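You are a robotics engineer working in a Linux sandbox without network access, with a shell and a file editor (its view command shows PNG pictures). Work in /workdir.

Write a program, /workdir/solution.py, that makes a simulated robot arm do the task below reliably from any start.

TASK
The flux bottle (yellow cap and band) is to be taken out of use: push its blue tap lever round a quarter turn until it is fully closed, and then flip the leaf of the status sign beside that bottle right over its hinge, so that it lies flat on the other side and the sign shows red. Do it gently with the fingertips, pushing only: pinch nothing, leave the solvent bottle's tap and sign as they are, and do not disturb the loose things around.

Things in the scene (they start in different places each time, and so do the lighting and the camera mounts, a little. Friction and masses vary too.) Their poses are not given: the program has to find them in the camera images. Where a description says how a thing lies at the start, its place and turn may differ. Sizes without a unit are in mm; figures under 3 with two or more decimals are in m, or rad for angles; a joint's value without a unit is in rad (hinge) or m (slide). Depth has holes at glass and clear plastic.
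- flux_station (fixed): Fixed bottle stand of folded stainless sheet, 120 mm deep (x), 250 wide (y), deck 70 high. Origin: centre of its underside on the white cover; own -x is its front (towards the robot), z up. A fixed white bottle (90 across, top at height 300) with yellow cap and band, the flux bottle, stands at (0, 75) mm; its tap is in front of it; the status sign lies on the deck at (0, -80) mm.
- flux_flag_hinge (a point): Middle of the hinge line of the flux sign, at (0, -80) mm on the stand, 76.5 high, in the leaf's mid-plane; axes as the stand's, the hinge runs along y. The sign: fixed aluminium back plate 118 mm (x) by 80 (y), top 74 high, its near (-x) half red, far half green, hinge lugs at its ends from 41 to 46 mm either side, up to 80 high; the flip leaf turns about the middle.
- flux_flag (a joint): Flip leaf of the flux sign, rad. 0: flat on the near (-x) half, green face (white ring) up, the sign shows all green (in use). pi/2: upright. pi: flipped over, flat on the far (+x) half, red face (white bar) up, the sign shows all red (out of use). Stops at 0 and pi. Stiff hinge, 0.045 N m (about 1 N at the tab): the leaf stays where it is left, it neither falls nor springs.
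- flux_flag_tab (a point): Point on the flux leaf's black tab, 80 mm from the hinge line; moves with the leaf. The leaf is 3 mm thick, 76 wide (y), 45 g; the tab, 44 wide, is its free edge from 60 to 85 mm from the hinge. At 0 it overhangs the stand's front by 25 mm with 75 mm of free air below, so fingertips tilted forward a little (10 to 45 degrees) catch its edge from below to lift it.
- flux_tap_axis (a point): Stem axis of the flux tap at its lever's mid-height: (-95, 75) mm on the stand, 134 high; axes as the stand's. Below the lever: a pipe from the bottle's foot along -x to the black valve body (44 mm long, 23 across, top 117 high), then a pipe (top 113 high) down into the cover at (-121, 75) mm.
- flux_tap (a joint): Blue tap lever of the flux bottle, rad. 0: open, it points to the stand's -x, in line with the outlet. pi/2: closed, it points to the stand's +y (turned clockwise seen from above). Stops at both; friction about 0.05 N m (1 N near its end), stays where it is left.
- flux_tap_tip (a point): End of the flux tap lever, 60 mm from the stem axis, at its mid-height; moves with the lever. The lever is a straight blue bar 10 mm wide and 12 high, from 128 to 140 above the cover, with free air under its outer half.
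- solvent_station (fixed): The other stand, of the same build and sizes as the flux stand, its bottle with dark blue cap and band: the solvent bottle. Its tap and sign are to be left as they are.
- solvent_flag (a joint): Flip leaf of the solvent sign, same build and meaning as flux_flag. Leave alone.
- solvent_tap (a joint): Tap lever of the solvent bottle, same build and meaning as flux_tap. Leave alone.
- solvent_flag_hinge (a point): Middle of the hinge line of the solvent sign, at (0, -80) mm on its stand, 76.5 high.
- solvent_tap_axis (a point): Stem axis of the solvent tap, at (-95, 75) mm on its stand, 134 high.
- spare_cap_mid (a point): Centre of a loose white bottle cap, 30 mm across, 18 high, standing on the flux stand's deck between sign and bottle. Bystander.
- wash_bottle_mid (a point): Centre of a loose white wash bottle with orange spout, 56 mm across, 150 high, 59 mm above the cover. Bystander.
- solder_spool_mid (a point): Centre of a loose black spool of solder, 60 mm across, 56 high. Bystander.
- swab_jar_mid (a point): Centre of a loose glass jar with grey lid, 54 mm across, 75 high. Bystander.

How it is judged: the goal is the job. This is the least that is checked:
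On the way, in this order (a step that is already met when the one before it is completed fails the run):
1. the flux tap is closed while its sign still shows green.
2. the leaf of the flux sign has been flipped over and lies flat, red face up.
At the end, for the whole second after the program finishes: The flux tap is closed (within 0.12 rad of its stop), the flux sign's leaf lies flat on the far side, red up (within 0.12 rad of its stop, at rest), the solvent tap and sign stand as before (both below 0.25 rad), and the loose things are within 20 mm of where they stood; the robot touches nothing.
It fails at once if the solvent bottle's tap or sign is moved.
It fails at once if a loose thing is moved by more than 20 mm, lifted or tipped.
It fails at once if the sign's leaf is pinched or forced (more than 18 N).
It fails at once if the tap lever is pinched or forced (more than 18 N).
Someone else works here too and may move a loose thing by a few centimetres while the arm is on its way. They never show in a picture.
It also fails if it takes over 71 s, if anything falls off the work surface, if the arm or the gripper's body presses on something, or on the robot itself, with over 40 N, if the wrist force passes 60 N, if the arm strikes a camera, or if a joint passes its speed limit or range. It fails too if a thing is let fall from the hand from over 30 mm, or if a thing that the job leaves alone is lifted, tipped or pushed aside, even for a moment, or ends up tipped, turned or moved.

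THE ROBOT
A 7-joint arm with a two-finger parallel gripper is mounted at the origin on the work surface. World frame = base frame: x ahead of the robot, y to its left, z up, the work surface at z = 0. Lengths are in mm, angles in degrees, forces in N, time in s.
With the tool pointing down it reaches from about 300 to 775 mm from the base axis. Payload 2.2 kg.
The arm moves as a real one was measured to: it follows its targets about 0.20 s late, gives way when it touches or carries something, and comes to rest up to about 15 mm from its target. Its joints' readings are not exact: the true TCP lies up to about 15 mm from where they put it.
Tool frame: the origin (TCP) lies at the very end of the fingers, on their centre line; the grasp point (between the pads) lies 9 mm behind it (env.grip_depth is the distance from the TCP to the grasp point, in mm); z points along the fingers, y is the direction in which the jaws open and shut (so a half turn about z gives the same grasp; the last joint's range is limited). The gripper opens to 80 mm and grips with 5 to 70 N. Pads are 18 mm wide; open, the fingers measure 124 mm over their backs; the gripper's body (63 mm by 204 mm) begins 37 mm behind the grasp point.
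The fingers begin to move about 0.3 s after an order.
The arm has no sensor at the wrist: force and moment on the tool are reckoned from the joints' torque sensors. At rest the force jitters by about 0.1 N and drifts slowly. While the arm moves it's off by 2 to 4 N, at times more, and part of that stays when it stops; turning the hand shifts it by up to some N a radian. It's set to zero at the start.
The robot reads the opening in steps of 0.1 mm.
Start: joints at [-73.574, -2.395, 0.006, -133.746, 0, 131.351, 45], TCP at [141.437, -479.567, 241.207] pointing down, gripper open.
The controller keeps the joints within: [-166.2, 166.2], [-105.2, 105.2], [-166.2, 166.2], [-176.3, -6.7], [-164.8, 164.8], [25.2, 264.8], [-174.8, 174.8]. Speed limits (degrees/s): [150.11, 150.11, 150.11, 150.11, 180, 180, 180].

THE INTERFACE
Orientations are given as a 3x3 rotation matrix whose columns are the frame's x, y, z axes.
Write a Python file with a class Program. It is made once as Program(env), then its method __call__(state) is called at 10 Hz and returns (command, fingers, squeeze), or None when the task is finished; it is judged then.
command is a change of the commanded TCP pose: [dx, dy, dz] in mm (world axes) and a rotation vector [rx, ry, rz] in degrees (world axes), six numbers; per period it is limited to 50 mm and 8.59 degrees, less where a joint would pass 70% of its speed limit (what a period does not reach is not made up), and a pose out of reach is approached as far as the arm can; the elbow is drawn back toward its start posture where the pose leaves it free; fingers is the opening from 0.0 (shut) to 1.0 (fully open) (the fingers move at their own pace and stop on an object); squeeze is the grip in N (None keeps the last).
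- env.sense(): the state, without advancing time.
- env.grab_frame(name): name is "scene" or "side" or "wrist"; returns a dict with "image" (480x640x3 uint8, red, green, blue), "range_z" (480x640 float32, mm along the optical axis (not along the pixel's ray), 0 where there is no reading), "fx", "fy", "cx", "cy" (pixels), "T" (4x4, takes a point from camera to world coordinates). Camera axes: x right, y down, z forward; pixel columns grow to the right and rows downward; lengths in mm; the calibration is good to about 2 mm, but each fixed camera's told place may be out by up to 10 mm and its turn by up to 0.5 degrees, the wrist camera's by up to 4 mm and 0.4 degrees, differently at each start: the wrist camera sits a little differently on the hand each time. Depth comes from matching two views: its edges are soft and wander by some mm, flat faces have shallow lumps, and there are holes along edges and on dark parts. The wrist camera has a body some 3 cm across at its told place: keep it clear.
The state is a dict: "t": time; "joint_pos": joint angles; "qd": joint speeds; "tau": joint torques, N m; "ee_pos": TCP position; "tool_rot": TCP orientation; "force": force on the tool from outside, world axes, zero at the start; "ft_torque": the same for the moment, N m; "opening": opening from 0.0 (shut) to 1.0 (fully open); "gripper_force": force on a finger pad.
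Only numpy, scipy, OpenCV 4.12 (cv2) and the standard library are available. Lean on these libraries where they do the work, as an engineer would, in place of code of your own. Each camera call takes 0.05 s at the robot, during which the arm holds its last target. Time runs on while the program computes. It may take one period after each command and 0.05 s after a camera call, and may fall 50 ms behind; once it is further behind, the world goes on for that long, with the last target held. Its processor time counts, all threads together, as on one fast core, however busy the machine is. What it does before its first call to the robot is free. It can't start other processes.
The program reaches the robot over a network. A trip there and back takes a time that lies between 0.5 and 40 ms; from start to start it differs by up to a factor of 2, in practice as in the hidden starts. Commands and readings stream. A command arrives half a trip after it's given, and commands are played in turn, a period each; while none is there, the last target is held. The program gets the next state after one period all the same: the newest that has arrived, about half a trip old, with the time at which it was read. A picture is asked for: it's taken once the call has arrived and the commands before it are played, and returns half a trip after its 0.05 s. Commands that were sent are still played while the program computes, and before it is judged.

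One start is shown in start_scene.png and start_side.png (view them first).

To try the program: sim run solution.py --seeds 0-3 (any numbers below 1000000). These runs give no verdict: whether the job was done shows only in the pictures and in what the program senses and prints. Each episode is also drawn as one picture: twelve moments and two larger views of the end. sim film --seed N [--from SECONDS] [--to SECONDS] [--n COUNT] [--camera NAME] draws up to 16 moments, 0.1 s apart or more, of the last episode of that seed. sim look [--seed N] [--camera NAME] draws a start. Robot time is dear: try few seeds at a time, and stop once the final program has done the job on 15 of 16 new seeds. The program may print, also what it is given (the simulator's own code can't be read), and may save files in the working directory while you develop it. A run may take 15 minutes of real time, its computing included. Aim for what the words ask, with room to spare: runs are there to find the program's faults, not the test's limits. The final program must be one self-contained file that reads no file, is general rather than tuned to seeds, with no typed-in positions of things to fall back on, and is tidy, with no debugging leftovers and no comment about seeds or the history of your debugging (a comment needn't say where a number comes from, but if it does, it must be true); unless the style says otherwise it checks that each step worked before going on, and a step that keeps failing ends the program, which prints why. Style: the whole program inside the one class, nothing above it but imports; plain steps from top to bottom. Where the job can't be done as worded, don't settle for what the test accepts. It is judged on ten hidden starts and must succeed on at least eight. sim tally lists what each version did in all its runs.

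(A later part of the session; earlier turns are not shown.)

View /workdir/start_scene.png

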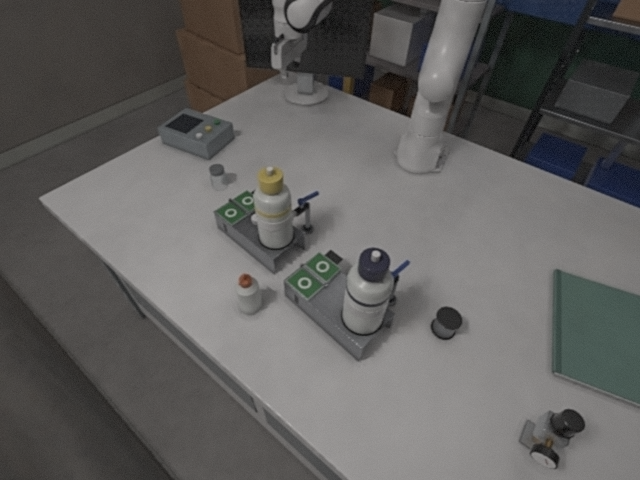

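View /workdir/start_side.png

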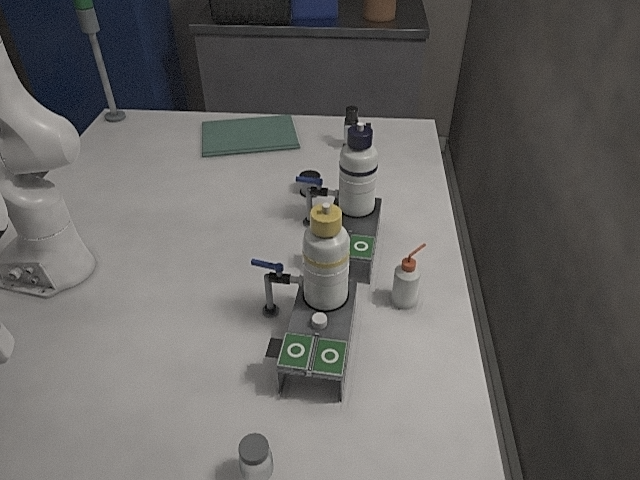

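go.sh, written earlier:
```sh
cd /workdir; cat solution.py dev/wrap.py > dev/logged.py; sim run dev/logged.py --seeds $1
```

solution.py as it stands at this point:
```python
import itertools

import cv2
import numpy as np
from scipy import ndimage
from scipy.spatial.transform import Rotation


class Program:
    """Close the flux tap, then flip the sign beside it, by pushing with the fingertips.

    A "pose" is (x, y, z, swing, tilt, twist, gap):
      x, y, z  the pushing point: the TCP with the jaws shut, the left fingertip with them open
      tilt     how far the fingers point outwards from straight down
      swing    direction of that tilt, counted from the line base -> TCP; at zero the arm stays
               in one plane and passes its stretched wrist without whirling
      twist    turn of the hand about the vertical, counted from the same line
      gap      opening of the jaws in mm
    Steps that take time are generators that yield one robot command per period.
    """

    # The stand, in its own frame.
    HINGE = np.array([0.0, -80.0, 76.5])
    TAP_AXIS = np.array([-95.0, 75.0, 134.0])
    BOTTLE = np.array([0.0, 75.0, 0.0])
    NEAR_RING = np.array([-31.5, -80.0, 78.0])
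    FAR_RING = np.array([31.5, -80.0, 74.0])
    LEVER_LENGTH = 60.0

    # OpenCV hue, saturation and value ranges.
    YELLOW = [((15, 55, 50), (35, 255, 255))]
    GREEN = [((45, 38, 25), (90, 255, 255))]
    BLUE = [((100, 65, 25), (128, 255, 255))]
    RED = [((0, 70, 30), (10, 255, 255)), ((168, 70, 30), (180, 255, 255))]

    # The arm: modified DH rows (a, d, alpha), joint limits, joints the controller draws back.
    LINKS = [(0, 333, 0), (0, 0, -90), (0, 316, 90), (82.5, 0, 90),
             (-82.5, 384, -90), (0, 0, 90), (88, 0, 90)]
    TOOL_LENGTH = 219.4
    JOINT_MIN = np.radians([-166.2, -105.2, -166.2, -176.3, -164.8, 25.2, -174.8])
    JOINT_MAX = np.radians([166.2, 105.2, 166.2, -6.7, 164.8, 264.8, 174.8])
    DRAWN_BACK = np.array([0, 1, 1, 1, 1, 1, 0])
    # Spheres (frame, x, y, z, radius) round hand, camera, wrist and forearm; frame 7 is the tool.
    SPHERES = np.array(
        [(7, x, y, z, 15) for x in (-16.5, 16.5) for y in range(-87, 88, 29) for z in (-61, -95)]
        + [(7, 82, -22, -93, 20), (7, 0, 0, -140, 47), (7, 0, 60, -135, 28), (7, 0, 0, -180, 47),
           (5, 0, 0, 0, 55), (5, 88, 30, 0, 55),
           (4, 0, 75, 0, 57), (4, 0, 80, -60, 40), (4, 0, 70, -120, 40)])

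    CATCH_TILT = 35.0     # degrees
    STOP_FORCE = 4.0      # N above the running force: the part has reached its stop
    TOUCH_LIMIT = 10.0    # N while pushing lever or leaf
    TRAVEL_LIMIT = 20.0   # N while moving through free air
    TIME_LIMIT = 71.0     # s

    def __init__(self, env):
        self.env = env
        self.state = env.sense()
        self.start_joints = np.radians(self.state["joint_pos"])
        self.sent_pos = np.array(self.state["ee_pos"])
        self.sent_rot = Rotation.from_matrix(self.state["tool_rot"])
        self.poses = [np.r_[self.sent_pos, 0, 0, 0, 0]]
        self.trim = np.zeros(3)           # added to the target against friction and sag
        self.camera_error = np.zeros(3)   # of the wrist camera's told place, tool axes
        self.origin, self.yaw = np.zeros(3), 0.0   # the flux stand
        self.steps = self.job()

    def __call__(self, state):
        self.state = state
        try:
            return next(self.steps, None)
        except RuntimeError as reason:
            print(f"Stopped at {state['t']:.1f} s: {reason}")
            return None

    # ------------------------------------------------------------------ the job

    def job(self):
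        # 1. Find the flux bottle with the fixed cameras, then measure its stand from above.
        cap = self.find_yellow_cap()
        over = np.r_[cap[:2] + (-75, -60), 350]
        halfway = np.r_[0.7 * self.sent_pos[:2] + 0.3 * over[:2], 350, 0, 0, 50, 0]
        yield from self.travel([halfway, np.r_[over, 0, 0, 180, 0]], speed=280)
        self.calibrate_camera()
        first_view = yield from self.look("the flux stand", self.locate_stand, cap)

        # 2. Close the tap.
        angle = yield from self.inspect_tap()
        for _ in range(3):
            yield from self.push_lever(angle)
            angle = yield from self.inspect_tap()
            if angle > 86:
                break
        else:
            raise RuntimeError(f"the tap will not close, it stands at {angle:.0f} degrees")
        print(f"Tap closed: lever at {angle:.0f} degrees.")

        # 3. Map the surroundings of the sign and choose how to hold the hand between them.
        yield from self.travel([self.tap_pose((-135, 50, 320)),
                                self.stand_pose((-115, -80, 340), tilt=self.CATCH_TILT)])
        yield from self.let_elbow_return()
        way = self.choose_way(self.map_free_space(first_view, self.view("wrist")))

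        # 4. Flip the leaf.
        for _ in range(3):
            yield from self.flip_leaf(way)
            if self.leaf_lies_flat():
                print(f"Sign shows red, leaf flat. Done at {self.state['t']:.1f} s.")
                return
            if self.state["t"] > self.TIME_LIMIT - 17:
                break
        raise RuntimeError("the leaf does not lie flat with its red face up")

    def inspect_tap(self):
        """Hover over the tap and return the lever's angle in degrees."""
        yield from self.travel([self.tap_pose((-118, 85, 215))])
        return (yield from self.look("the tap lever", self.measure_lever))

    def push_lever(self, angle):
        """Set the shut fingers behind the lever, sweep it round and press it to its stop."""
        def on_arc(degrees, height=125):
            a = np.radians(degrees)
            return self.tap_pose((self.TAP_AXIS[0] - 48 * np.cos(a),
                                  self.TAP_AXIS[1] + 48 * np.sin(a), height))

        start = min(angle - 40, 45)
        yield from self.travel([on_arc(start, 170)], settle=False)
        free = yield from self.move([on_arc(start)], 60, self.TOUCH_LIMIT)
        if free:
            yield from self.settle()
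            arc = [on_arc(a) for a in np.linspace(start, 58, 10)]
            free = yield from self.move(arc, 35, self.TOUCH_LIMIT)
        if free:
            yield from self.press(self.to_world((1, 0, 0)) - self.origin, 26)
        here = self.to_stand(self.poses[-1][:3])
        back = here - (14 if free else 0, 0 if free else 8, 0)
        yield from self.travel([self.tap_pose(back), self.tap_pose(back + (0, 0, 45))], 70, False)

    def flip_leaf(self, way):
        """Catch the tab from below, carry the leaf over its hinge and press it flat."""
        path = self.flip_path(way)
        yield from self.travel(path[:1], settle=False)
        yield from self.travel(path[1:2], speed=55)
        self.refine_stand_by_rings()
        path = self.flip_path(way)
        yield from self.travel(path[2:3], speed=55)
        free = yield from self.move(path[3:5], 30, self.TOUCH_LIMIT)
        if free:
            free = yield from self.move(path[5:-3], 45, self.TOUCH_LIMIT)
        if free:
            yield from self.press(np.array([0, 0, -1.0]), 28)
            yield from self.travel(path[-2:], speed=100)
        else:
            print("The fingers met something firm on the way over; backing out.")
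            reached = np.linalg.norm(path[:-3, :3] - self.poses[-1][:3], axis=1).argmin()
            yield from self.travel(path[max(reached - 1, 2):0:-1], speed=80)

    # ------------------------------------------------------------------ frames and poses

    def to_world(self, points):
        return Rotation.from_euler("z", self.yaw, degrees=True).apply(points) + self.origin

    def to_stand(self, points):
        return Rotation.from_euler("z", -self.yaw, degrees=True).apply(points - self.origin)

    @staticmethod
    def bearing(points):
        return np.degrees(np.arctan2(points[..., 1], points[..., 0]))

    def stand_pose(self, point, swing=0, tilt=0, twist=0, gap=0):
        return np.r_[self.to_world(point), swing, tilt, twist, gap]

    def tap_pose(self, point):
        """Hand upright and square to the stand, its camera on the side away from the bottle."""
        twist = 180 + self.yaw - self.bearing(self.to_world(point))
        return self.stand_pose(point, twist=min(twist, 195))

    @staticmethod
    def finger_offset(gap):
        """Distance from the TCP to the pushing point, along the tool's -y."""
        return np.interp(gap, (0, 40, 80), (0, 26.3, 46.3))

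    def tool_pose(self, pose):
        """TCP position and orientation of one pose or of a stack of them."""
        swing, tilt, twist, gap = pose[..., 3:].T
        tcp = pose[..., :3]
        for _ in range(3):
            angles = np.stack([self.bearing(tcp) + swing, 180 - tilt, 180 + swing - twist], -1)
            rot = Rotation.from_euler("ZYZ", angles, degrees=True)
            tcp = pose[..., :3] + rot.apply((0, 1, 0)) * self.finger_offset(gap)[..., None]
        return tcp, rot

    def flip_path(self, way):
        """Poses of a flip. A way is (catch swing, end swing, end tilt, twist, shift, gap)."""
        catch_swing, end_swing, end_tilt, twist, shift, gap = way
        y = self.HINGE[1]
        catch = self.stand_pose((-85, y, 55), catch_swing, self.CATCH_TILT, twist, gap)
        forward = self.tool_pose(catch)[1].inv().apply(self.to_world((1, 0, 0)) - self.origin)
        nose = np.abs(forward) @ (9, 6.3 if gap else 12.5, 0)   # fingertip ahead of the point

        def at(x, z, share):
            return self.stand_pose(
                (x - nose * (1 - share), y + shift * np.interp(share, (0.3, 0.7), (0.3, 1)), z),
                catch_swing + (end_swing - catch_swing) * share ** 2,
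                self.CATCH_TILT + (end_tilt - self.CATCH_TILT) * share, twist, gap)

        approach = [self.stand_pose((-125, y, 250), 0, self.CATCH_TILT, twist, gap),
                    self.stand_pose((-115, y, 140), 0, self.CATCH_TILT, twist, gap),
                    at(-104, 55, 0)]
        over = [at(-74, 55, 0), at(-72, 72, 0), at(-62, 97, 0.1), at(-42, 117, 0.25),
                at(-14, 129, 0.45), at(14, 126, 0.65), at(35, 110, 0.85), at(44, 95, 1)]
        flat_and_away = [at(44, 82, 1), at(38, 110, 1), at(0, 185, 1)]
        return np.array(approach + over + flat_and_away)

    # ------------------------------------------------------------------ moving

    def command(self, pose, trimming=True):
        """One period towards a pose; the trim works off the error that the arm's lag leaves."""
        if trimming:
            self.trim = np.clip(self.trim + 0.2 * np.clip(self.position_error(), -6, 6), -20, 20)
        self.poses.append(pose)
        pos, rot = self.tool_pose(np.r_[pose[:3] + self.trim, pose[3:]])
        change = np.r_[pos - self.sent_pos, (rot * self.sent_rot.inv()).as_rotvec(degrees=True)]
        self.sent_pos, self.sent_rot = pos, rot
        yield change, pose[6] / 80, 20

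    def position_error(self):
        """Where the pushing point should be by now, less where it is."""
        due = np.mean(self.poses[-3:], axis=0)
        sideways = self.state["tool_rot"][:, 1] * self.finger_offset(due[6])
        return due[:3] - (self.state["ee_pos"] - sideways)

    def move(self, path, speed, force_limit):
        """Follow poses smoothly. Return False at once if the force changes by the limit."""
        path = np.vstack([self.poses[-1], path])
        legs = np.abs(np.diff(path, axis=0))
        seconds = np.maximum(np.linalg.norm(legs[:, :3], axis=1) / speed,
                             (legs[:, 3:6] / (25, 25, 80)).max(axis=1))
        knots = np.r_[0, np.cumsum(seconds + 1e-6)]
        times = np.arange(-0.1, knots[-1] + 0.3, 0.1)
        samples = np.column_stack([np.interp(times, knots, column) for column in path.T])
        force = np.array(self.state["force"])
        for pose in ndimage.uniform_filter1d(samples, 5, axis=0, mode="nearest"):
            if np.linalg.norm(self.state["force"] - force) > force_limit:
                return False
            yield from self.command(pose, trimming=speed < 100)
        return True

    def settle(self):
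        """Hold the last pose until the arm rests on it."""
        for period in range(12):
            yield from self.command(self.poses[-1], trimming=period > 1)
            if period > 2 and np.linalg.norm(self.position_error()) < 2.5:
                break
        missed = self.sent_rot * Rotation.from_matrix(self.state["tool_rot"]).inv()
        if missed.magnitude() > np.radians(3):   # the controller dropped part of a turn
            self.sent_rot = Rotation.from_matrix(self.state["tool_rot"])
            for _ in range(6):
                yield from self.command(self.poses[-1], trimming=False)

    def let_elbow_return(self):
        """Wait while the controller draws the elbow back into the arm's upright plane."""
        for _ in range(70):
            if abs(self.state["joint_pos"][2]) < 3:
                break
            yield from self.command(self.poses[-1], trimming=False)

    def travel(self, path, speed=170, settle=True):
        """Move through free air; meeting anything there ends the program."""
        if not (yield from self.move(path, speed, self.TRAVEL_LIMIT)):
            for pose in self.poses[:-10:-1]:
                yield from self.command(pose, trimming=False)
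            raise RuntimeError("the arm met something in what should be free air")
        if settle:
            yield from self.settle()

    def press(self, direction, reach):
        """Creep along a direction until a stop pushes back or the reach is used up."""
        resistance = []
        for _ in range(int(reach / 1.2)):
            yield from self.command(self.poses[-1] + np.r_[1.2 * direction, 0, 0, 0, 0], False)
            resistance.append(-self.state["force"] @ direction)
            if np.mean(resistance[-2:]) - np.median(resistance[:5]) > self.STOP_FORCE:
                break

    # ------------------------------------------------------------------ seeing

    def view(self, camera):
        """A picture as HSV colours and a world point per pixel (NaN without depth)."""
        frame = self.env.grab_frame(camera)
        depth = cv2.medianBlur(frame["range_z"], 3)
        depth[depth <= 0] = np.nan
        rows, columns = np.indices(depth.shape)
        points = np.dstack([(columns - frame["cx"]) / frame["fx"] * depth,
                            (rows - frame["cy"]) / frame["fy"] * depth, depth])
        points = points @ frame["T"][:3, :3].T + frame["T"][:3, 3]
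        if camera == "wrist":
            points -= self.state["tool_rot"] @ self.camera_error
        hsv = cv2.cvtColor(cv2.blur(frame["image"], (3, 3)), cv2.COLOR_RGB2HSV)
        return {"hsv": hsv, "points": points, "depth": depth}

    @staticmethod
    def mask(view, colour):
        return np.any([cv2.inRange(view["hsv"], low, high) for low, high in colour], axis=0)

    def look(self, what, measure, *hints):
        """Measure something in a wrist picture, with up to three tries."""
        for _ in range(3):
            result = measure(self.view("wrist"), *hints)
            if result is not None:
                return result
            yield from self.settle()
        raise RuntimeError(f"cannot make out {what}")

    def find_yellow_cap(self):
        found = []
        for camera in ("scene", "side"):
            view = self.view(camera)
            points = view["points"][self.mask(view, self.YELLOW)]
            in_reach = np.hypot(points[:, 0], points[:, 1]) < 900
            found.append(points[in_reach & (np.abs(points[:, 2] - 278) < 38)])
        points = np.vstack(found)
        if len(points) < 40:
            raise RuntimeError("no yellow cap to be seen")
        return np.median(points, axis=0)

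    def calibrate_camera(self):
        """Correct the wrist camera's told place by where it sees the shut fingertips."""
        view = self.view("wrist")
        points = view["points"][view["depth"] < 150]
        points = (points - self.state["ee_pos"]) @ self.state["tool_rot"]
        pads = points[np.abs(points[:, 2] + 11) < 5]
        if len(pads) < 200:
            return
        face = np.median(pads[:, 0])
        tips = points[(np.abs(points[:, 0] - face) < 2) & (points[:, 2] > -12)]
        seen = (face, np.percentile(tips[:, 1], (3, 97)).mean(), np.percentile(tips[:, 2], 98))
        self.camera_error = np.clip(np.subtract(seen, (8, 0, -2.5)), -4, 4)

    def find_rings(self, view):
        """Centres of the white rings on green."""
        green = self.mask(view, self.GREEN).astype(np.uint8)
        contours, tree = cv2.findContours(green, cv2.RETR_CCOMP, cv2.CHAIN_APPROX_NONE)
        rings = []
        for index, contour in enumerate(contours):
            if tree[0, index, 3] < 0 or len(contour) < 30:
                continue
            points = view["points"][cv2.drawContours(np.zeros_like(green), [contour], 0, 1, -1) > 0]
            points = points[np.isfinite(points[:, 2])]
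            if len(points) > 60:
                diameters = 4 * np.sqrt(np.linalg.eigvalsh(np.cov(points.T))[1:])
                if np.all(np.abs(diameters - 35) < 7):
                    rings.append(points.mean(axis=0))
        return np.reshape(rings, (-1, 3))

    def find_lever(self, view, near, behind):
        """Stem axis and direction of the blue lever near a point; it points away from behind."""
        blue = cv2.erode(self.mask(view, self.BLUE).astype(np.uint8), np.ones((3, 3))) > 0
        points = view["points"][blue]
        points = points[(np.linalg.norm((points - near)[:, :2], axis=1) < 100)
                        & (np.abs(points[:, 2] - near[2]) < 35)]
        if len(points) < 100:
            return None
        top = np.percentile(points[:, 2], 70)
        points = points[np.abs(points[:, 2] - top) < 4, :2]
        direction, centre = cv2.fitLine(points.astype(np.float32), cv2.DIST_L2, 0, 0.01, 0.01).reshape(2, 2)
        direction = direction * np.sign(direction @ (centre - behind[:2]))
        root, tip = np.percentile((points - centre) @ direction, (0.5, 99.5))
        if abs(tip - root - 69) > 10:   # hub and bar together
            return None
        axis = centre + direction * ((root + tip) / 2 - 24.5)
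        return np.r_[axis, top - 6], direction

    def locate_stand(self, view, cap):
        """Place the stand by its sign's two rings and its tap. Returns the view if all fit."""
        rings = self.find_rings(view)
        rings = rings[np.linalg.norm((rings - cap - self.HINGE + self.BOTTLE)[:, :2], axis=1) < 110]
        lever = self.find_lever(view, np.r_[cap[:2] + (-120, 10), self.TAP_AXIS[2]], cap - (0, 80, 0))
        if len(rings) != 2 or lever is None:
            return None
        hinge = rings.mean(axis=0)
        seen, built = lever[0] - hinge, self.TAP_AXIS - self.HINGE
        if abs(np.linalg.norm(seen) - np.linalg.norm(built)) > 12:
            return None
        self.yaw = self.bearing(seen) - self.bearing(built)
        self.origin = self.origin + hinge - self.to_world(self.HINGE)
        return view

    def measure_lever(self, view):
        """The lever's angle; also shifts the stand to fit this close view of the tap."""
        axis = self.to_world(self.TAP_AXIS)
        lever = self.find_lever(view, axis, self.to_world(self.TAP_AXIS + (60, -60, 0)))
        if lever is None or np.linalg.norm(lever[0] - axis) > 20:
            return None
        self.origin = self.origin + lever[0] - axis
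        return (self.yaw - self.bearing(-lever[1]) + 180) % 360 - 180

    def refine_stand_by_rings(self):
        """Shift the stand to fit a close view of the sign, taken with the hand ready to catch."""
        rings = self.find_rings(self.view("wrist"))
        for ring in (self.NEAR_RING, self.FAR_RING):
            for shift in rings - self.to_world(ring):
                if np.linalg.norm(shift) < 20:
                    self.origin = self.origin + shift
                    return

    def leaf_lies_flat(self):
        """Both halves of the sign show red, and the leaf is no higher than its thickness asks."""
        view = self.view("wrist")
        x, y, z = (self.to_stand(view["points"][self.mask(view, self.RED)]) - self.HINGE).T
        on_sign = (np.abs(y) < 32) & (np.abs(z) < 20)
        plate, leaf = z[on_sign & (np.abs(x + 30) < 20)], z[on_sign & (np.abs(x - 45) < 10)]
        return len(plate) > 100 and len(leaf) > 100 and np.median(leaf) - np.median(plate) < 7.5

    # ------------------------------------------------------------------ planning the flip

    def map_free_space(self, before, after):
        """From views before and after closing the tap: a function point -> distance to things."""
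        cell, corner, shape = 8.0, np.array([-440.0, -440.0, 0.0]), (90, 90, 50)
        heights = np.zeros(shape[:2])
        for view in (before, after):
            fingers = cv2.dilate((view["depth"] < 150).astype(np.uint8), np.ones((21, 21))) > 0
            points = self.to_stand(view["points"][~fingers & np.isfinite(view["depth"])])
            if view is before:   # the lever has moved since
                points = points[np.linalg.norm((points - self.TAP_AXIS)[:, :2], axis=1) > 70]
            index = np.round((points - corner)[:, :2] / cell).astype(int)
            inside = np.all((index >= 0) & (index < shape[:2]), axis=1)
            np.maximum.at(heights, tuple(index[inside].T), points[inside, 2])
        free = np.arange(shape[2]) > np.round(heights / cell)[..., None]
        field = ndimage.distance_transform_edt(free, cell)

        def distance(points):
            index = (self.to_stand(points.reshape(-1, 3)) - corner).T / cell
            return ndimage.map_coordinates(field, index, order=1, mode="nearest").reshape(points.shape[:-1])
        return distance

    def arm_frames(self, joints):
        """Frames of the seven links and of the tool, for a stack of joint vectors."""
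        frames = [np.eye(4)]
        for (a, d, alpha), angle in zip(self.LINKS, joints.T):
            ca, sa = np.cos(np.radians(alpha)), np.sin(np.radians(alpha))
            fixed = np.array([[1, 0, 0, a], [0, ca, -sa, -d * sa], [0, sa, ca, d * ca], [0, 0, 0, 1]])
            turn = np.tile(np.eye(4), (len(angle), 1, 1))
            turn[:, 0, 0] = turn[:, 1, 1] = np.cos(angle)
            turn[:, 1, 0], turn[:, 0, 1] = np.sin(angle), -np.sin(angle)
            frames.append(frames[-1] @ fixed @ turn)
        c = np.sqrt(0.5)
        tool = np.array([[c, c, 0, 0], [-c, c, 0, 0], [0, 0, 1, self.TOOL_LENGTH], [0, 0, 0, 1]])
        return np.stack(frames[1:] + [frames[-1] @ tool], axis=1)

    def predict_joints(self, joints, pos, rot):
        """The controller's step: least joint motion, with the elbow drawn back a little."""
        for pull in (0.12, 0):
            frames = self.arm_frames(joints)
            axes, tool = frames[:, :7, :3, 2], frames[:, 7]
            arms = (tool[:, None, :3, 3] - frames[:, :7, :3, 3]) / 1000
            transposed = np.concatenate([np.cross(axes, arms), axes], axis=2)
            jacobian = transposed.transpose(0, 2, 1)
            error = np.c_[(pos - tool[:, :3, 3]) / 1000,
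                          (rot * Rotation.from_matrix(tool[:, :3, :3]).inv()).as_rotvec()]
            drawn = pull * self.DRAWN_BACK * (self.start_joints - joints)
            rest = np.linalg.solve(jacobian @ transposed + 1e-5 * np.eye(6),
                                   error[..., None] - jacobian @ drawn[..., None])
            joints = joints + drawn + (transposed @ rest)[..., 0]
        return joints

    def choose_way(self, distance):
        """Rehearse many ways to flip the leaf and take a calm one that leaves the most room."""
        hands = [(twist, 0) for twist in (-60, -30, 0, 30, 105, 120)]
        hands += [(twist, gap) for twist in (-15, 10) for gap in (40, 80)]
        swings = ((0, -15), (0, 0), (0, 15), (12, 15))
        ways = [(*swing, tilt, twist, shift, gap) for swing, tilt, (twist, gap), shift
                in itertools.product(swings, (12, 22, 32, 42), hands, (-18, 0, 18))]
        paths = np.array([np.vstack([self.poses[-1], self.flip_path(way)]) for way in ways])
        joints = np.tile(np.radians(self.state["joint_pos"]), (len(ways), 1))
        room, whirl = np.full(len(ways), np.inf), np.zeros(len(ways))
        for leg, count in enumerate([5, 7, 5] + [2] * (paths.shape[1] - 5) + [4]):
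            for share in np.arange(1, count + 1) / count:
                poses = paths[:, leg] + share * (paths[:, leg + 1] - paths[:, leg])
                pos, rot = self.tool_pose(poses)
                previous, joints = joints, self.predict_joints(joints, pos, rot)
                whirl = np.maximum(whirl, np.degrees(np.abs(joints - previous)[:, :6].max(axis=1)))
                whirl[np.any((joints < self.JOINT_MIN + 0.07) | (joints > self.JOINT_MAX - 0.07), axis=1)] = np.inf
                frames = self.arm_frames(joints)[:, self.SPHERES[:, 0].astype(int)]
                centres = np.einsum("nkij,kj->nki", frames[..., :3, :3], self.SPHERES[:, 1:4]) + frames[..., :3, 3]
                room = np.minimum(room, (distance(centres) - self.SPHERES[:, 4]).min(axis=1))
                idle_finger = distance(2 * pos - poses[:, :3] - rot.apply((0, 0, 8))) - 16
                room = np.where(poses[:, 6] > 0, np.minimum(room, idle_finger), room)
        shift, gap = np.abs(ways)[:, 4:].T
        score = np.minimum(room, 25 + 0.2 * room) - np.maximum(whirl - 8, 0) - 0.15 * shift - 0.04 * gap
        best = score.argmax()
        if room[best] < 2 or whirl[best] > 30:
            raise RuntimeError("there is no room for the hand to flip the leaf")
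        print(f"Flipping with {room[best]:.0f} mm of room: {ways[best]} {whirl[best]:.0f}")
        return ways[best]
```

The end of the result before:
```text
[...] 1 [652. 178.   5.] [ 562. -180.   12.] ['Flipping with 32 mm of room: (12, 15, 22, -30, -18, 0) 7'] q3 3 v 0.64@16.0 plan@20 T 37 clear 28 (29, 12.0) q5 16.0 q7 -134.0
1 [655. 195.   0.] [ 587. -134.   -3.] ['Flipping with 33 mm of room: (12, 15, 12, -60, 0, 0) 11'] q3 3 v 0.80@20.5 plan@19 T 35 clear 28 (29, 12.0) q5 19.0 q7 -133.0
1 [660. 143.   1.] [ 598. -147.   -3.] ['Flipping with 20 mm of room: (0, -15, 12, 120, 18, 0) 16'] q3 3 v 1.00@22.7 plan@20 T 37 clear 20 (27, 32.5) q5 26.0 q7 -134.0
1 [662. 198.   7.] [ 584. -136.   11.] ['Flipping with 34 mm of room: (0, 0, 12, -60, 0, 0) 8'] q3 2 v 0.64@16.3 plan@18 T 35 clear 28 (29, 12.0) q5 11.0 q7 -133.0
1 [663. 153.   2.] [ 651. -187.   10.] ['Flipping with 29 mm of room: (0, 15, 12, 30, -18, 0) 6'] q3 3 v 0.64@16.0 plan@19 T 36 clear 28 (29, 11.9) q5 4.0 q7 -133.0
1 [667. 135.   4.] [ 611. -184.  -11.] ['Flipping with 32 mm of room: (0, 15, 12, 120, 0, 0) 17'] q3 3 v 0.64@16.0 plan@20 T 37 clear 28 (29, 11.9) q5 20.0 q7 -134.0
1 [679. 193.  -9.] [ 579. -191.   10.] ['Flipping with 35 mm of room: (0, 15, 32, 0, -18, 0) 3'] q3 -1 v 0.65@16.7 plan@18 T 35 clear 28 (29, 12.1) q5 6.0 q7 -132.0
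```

```bash
cd /workdir; python3 - <<'E'
s=open('solution.py').read()
s=s.replace('''        yield from self.let_elbow_return()
        way''','''        way''')
s=s.replace('''        yield from self.travel(path[:1], settle=False)
''','''        yield from self.travel(path[:1], settle=False)
        yield from self.let_elbow_return()
''')
s=s.replace("(-125, y, 250), 0, self.CATCH_TILT, twist","(-115, y, 270), 0, 22, twist")
s=s.replace('''abs(self.state["joint_pos"][2]) < 3:''','''np.abs(self.state["joint_pos"][[2, 4]]).max() < 3:''')
s=s.replace("range(70)","range(60)")
s=s.replace('''        joints = np.tile(np.radians(self.state["joint_pos"]), (len(ways), 1))
''','''        joints = np.tile(np.radians(self.state["joint_pos"]), (len(ways), 1))
        joints[:, 0] += joints[:, 2]   # the elbow will have returned
        joints[:, [2, 4]] = 0
        for _ in range(3):
            joints = self.predict_joints(joints, *self.tool_pose(paths[:, 0]))
''')
s=s.replace("np.array([np.vstack([self.poses[-1], self.flip_path(way)]) for way in ways])","np.array([self.flip_path(way) for way in ways])")
s=s.replace("enumerate([5, 7, 5] + [2] * (paths.shape[1] - 5) + [4])","enumerate([7, 5] + [2] * (paths.shape[1] - 4) + [4])")
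s=s.replace('''        joints[:, [2, 4]] = 0
''','''        joints[:, [2, 4]] = 0
        joints[:, 6] = self.start_joints[6] - np.radians(paths[:, 0, 5])
''')
open('solution.py','w').write(s)
E
OMP_NUM_THREADS=1 python3 dev/mock.py 40 | sort | cut -c1-200
```

```text
0 [ 552. -195.   10.] [633. 152. -11.] ['Flipping with 4 mm of room: (12, 15, 42, 0, -18, 0) 6'] q3 17 v 0.65@0.5 plan@18 T 41 clear 2 (34, 38.4) q5 16.0 q7 -151.0
0 [ 554. -134.   -4.] [661. 201.   6.] ['Flipping with 32 mm of room: (12, 15, 12, 10, 0, 80) 7'] q3 17 v 0.64@1.1 plan@18 T 40 clear 28 (29, 11.3) q5 22.0 q7 -141.0
0 [ 561. -179.   -3.] [673. 171.  11.] ['Flipping with 30 mm of room: (12, 15, 22, 10, 0, 80) 6'] q3 16 v 0.64@1.0 plan@18 T 40 clear 21 (34, 37.6) q5 18.0 q7 -148.0
0 [ 561. -208.    2.] [602. 187.  -5.] ['Flipping with 24 mm of room: (12, 15, 32, 10, 0, 80) 6'] q3 16 v 0.65@0.5 plan@18 T 40 clear 18 (34, 37.5) q5 14.0 q7 -151.0
0 [ 562. -178.    5.] [584. 154.   8.] ['Flipping with 22 mm of room: (12, 15, 32, 10, 0, 80) 6'] q3 17 v 0.64@0.5 plan@18 T 40 clear 16 (34, 37.7) q5 16.0 q7 -151.0
0 [ 569. -171.   -9.] [674. 147.   8.] ['Flipping with 27 mm of room: (12, 15, 22, -30, -18, 0) 7'] q3 15 v 0.64@1.1 plan@18 T 41 clear 21 (34, 38.4) q5 18.0 q7 -139.0
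0 [ 573. -158.   -6.] [583. 206.  -7.] ['Flipping with 32 mm of room: (0, 0, 22, -15, -18, 80) 7'] q3 15 v 0.64@1.1 plan@18 T 41 clear 28 (29, 11.3) q5 18.0 q7 -140.0
0 [ 592. -185.   11.] [571. 176.  -3.] ['Flipping with 17 mm of room: (12, 15, 42, 10, -18, 80) 6'] q3 12 v 0.64@1.0 plan@18 T 38 clear 14 (0, 35.9) q5 13.0 q7 -150.0
0 [ 595. -180.  -11.] [624. 164. -10.] ['Flipping with 33 mm of room: (12, 15, 12, 10, 0, 80) 6'] q3 13 v 0.64@1.1 plan@18 T 38 clear 28 (29, 11.3) q5 15.0 q7 -135.0
0 [ 599. -209.    3.] [620. 157.  -3.] ['Flipping with 25 mm of room: (12, 15, 32, 10, -18, 80) 6'] q3 11 v 0.64@1.0 plan@18 T 38 clear 19 (34, 35.4) q5 13.0 q7 -150.0
0 [ 602. -185.    0.] [573. 162.   9.] ['Flipping with 29 mm of room: (12, 15, 12, 10, -18, 80) 6'] q3 12 v 0.64@1.1 plan@18 T 38 clear 25 (34, 36.0) q5 13.0 q7 -150.0
0 [ 616. -175.    2.] [593. 162.   2.] ['Flipping with 19 mm of room: (12, 15, 22, 10, 0, 80) 6'] q3 11 v 0.64@1.1 plan@18 T 37 clear 14 (34, 35.2) q5 13.0 q7 -150.0
0 [ 618. -163.  -10.] [586. 167.  -9.] ['Flipping with 33 mm of room: (0, 15, 12, 10, 0, 80) 6'] q3 11 v 0.64@1.1 plan@18 T 37 clear 28 (29, 11.4) q5 9.0 q7 -134.0
0 [ 627. -193.    9.] [581. 164. -10.] ['Flipping with 16 mm of room: (0, 15, 42, 10, 0, 80) 6'] q3 6 v 0.64@1.1 plan@18 T 35 clear 13 (0, 32.3) q5 8.0 q7 -150.0
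0 [ 632. -205.  -11.] [613. 150.   5.] ['Flipping with 33 mm of room: (12, 15, 12, 10, 0, 80) 6'] q3 7 v 0.64@1.1 plan@18 T 35 clear 28 (29, 11.4) q5 13.0 q7 -137.0
0 [ 635. -167.   12.] [598. 146. -10.] ['Flipping with 16 mm of room: (12, 15, 42, 10, 0, 80) 6'] q3 5 v 0.64@1.1 plan@18 T 35 clear 13 (0, 32.4) q5 11.0 q7 -150.0
0 [ 635. -169.    7.] [551. 200.  -6.] ['Flipping with 20 mm of room: (12, 15, 12, -15, -18, 80) 6'] q3 7 v 0.64@1.1 plan@18 T 36 clear 15 (34, 33.7) q5 12.0 q7 -150.0
0 [ 643. -195.    1.] [614. 149. -10.] ['Flipping with 27 mm of room: (12, 15, 12, 10, -18, 80) 6'] q3 4 v 0.64@1.1 plan@18 T 35 clear 24 (34, 32.5) q5 11.0 q7 -149.0
0 [ 653. -200.   -3.] [593. 209.  -4.] ['Flipping with 29 mm of room: (0, 15, 12, -15, -18, 80) 6'] q3 3 v 0.64@1.1 plan@18 T 35 clear 28 (34, 32.5) q5 3.0 q7 -146.0
0 [ 662. -181.    1.] [658. 159.   5.] ['Flipping with 27 mm of room: (0, 15, 22, -15, -18, 80) 6'] q3 1 v 0.64@1.1 plan@18 T 35 clear 25 (34, 32.5) q5 7.0 q7 -149.0
1 [557. 171.   0.] [ 584. -140.  -12.] ['Flipping with 34 mm of room: (12, 15, 12, 105, 0, 0) 7'] q3 12 v 0.62@15.7 plan@18 T 40 clear 28 (29, 11.8) q5 24.0 q7 -136.0
1 [567. 170.   2.] [ 554. -142.   10.] ['Flipping with 32 mm of room: (0, -15, 12, -60, 0, 0) 7'] q3 12 v 0.62@15.7 plan@18 T 41 clear 28 (29, 11.8) q5 19.0 q7 -136.0
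1 [594. 167.  10.] [ 673. -138.  -12.] ['Flipping with 30 mm of room: (0, 15, 12, 120, 0, 0) 7'] q3 12 v 0.63@15.6 plan@18 T 41 clear 26 (34, 39.1) q5 14.0 q7 -135.0
1 [605. 204.  -5.] [ 558. -155.    5.] ['Flipping with 35 mm of room: (12, 15, 12, -60, 0, 0) 7'] q3 8 v 0.64@15.9 plan@18 T 41 clear 28 (29, 12.0) q5 18.0 q7 -134.0
1 [608. 175.  10.] [ 583. -177.   -3.] ['Flipping with 33 mm of room: (12, 15, 12, 120, 0, 0) 6'] q3 10 v 0.63@15.7 plan@18 T 41 clear 28 (29, 11.8) q5 15.0 q7 -135.0
1 [612. 143.   6.] [ 565. -161.    0.] ['Flipping with 25 mm of room: (0, 0, 12, 120, 0, 0) 6'] q3 10 v 0.63@15.7 plan@18 T 42 clear 25 (1, 37.1) q5 12.0 q7 -135.0
1 [615. 173.  -9.] [ 590. -176.    7.] ['Flipping with 35 mm of room: (12, 15, 12, -60, 0, 0) 7'] q3 7 v 0.64@15.8 plan@18 T 41 clear 28 (29, 11.9) q5 18.0 q7 -134.0
1 [617. 206.  -9.] [ 673. -155.   -2.] ['Flipping with 34 mm of room: (0, -15, 12, 105, 0, 0) 6'] q3 6 v 0.64@16.0 plan@18 T 41 clear 28 (29, 12.0) q5 6.0 q7 -134.0
1 [631. 202.   7.] [ 579. -154.    9.] ['Flipping with 25 mm of room: (0, 0, 32, -30, -18, 0) 6'] q3 7 v 0.64@15.8 plan@18 T 40 clear 23 (10, 37.7) q5 6.0 q7 -134.0
1 [640. 181.  -9.] [ 565. -182.    8.] ['Flipping with 35 mm of room: (12, 15, 12, 120, 0, 0) 6'] q3 5 v 0.64@16.1 plan@18 T 42 clear 28 (29, 12.0) q5 15.0 q7 -133.0
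1 [640. 195.  -4.] [ 556. -176.   -8.] ['Flipping with 34 mm of room: (12, 15, 12, 120, 0, 0) 6'] q3 5 v 0.64@19.6 plan@18 T 42 clear 28 (29, 12.0) q5 14.0 q7 -133.0
1 [641. 155.  -9.] [ 592. -204.    7.] ['Flipping with 34 mm of room: (12, 15, 12, 120, 0, 0) 6'] q3 6 v 0.64@15.9 plan@18 T 42 clear 28 (29, 11.9) q5 15.0 q7 -134.0
1 [642. 183. -10.] [ 641. -156.   -1.] ['Flipping with 35 mm of room: (12, 15, 12, -60, 0, 0) 6'] q3 4 v 0.64@16.2 plan@18 T 41 clear 28 (29, 12.0) q5 15.0 q7 -133.0
1 [652. 178.   5.] [ 562. -180.   12.] ['Flipping with 34 mm of room: (0, 0, 12, -60, 0, 0) 6'] q3 5 v 0.65@18.9 plan@18 T 41 clear 28 (29, 12.0) q5 4.0 q7 -134.0
1 [655. 195.   0.] [ 587. -134.   -3.] ['Flipping with 34 mm of room: (12, 15, 12, 105, 0, 0) 6'] q3 3 v 0.64@19.4 plan@18 T 40 clear 28 (29, 12.0) q5 13.0 q7 -133.0
1 [660. 143.   1.] [ 598. -147.   -3.] ['Flipping with 20 mm of room: (0, -15, 12, 120, 18, 0) 6'] q3 5 v 0.64@19.6 plan@18 T 41 clear 20 (27, 36.0) q5 4.0 q7 -134.0
1 [662. 198.   7.] [ 584. -136.   11.] ['Flipping with 34 mm of room: (0, 0, 12, -60, 0, 0) 6'] q3 2 v 0.65@19.0 plan@18 T 39 clear 28 (29, 12.0) q5 4.0 q7 -133.0
1 [663. 153.   2.] [ 651. -187.   10.] ['Flipping with 29 mm of room: (0, 15, 12, 30, -18, 0) 6'] q3 4 v 0.64@16.0 plan@18 T 35 clear 28 (29, 11.9) q5 4.0 q7 -133.0
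1 [667. 135.   4.] [ 611. -184.  -11.] ['Flipping with 33 mm of room: (0, 15, 12, 120, 0, 0) 6'] q3 4 v 0.64@19.7 plan@18 T 40 clear 28 (29, 11.9) q5 4.0 q7 -134.0
1 [679. 193.  -9.] [ 579. -191.   10.] ['Flipping with 35 mm of room: (0, 15, 32, 0, -18, 0) 6'] q3 -1 v 0.65@16.7 plan@18 T 35 clear 28 (29, 12.1) q5 6.0 q7 -132.0
```

```bash
cd /workdir; bash dev/go.sh 3-4
```

```text
seed 3: ran (64.61 s, 0.68 s of it while the program computed)
  peaks (forces smoothed over 0.04 s; joint_speed as a share of its limit): {'wrist_N': 12.55, 'joint_speed': 0.41}
  printed:
    cap 557_245
    4.7 stand True [555.6 173.7  11.3] 3.1 cam [ 0.9  0.2 -2.4]
    7.5 lever 13.6 [-1.7  4.6 -4.5]
    14.8 press [ 0.  -0.   0.6  0.2 -0.1 -0.1  1.   3.8  4.1]
    18.7 lever 88.3 [-0.6  0.4  0.4]
    Tap closed: lever at 88 degrees.
    Flipping with 19 mm of room: (0, 15, 12, 105, 0, 0) 7
    22.6 plan cpu 0.65 [   4.  -33.   10. -159.   16.  159.   31.]
    35.2 refine [-3.8 -1.6  4. ]
    40.1 move v=30 dF=9.8 False
    The fingers met something firm on the way over; backing out.
    42.2 move v=80 dF=13.1 True
    flat False 0 0 0
    54.7 refine [ 0.4 -0.   1.4]
    59.8 move v=30 dF=8.2 False
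    The fingers met something firm on the way over; backing out.
    61.9 move v=80 dF=12.5 True
    flat False 0 0 0
    Stopped at 63.1 s: the leaf does not lie flat with its red face up
    qmin [ -74.  -37.  -11. -167.  -10.  112. -105.] qmax [  32.   26.   22. -122.   16.  219.   45.]
seed 4: ran (64.18 s, 0.62 s of it while the program computed)
  peaks (forces smoothed over 0.04 s; joint_speed as a share of its limit): {'wrist_N': 24.1, 'joint_speed': 0.51}
  printed:
    cap 602_-38
    4.2 stand True [ 603.  -110.5   10.3] -2.0 cam [-1.   0.3  2.9]
    7.1 lever 16.3 [-1.1  5.8 -4. ]
    15.2 press [-0.4 -0.   0.   0.1  0.2 -0.4 -0.7 -0.8 -0.8 -0.6 -0.3 -0.5  1.2  1.3  2.1  2.7  3.   3.9]
    19.0 lever 90.7 [-0.4  0.6  0.2]
    Tap closed: lever at 91 degrees.
    Flipping with 2 mm of room: (12, 15, 22, 120, 18, 0) 6
    23.2 plan cpu 0.69 [ -31.  -20.   11. -149.   13.  162.   35.]
    35.5 refine [-1.6  0.6  3.8]
    40.5 move v=30 dF=9.6 False
    The fingers met something firm on the way over; backing out.
    42.6 move v=80 dF=12.5 True
    flat False 0 0 0
    55.1 refine [0.2 0.2 2.2]
    60.4 move v=30 dF=8.5 True
    61.0 move v=45 dF=9.8 False
    The fingers met something firm on the way over; backing out.
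    62.0 move v=80 dF=18.2 False
    Stopped at 62.9 s: the arm met something in what should be free air
    qmin [ -74.  -20.  -25. -155.  -22.  115. -132.] qmax [   1.   29.   14. -118.   13.  212.   45.]
seed 3 drawn, picture: /workdir/pics/film_16_3.png
seed 4 drawn, picture: /workdir/pics/film_16_4.png
2 run
```

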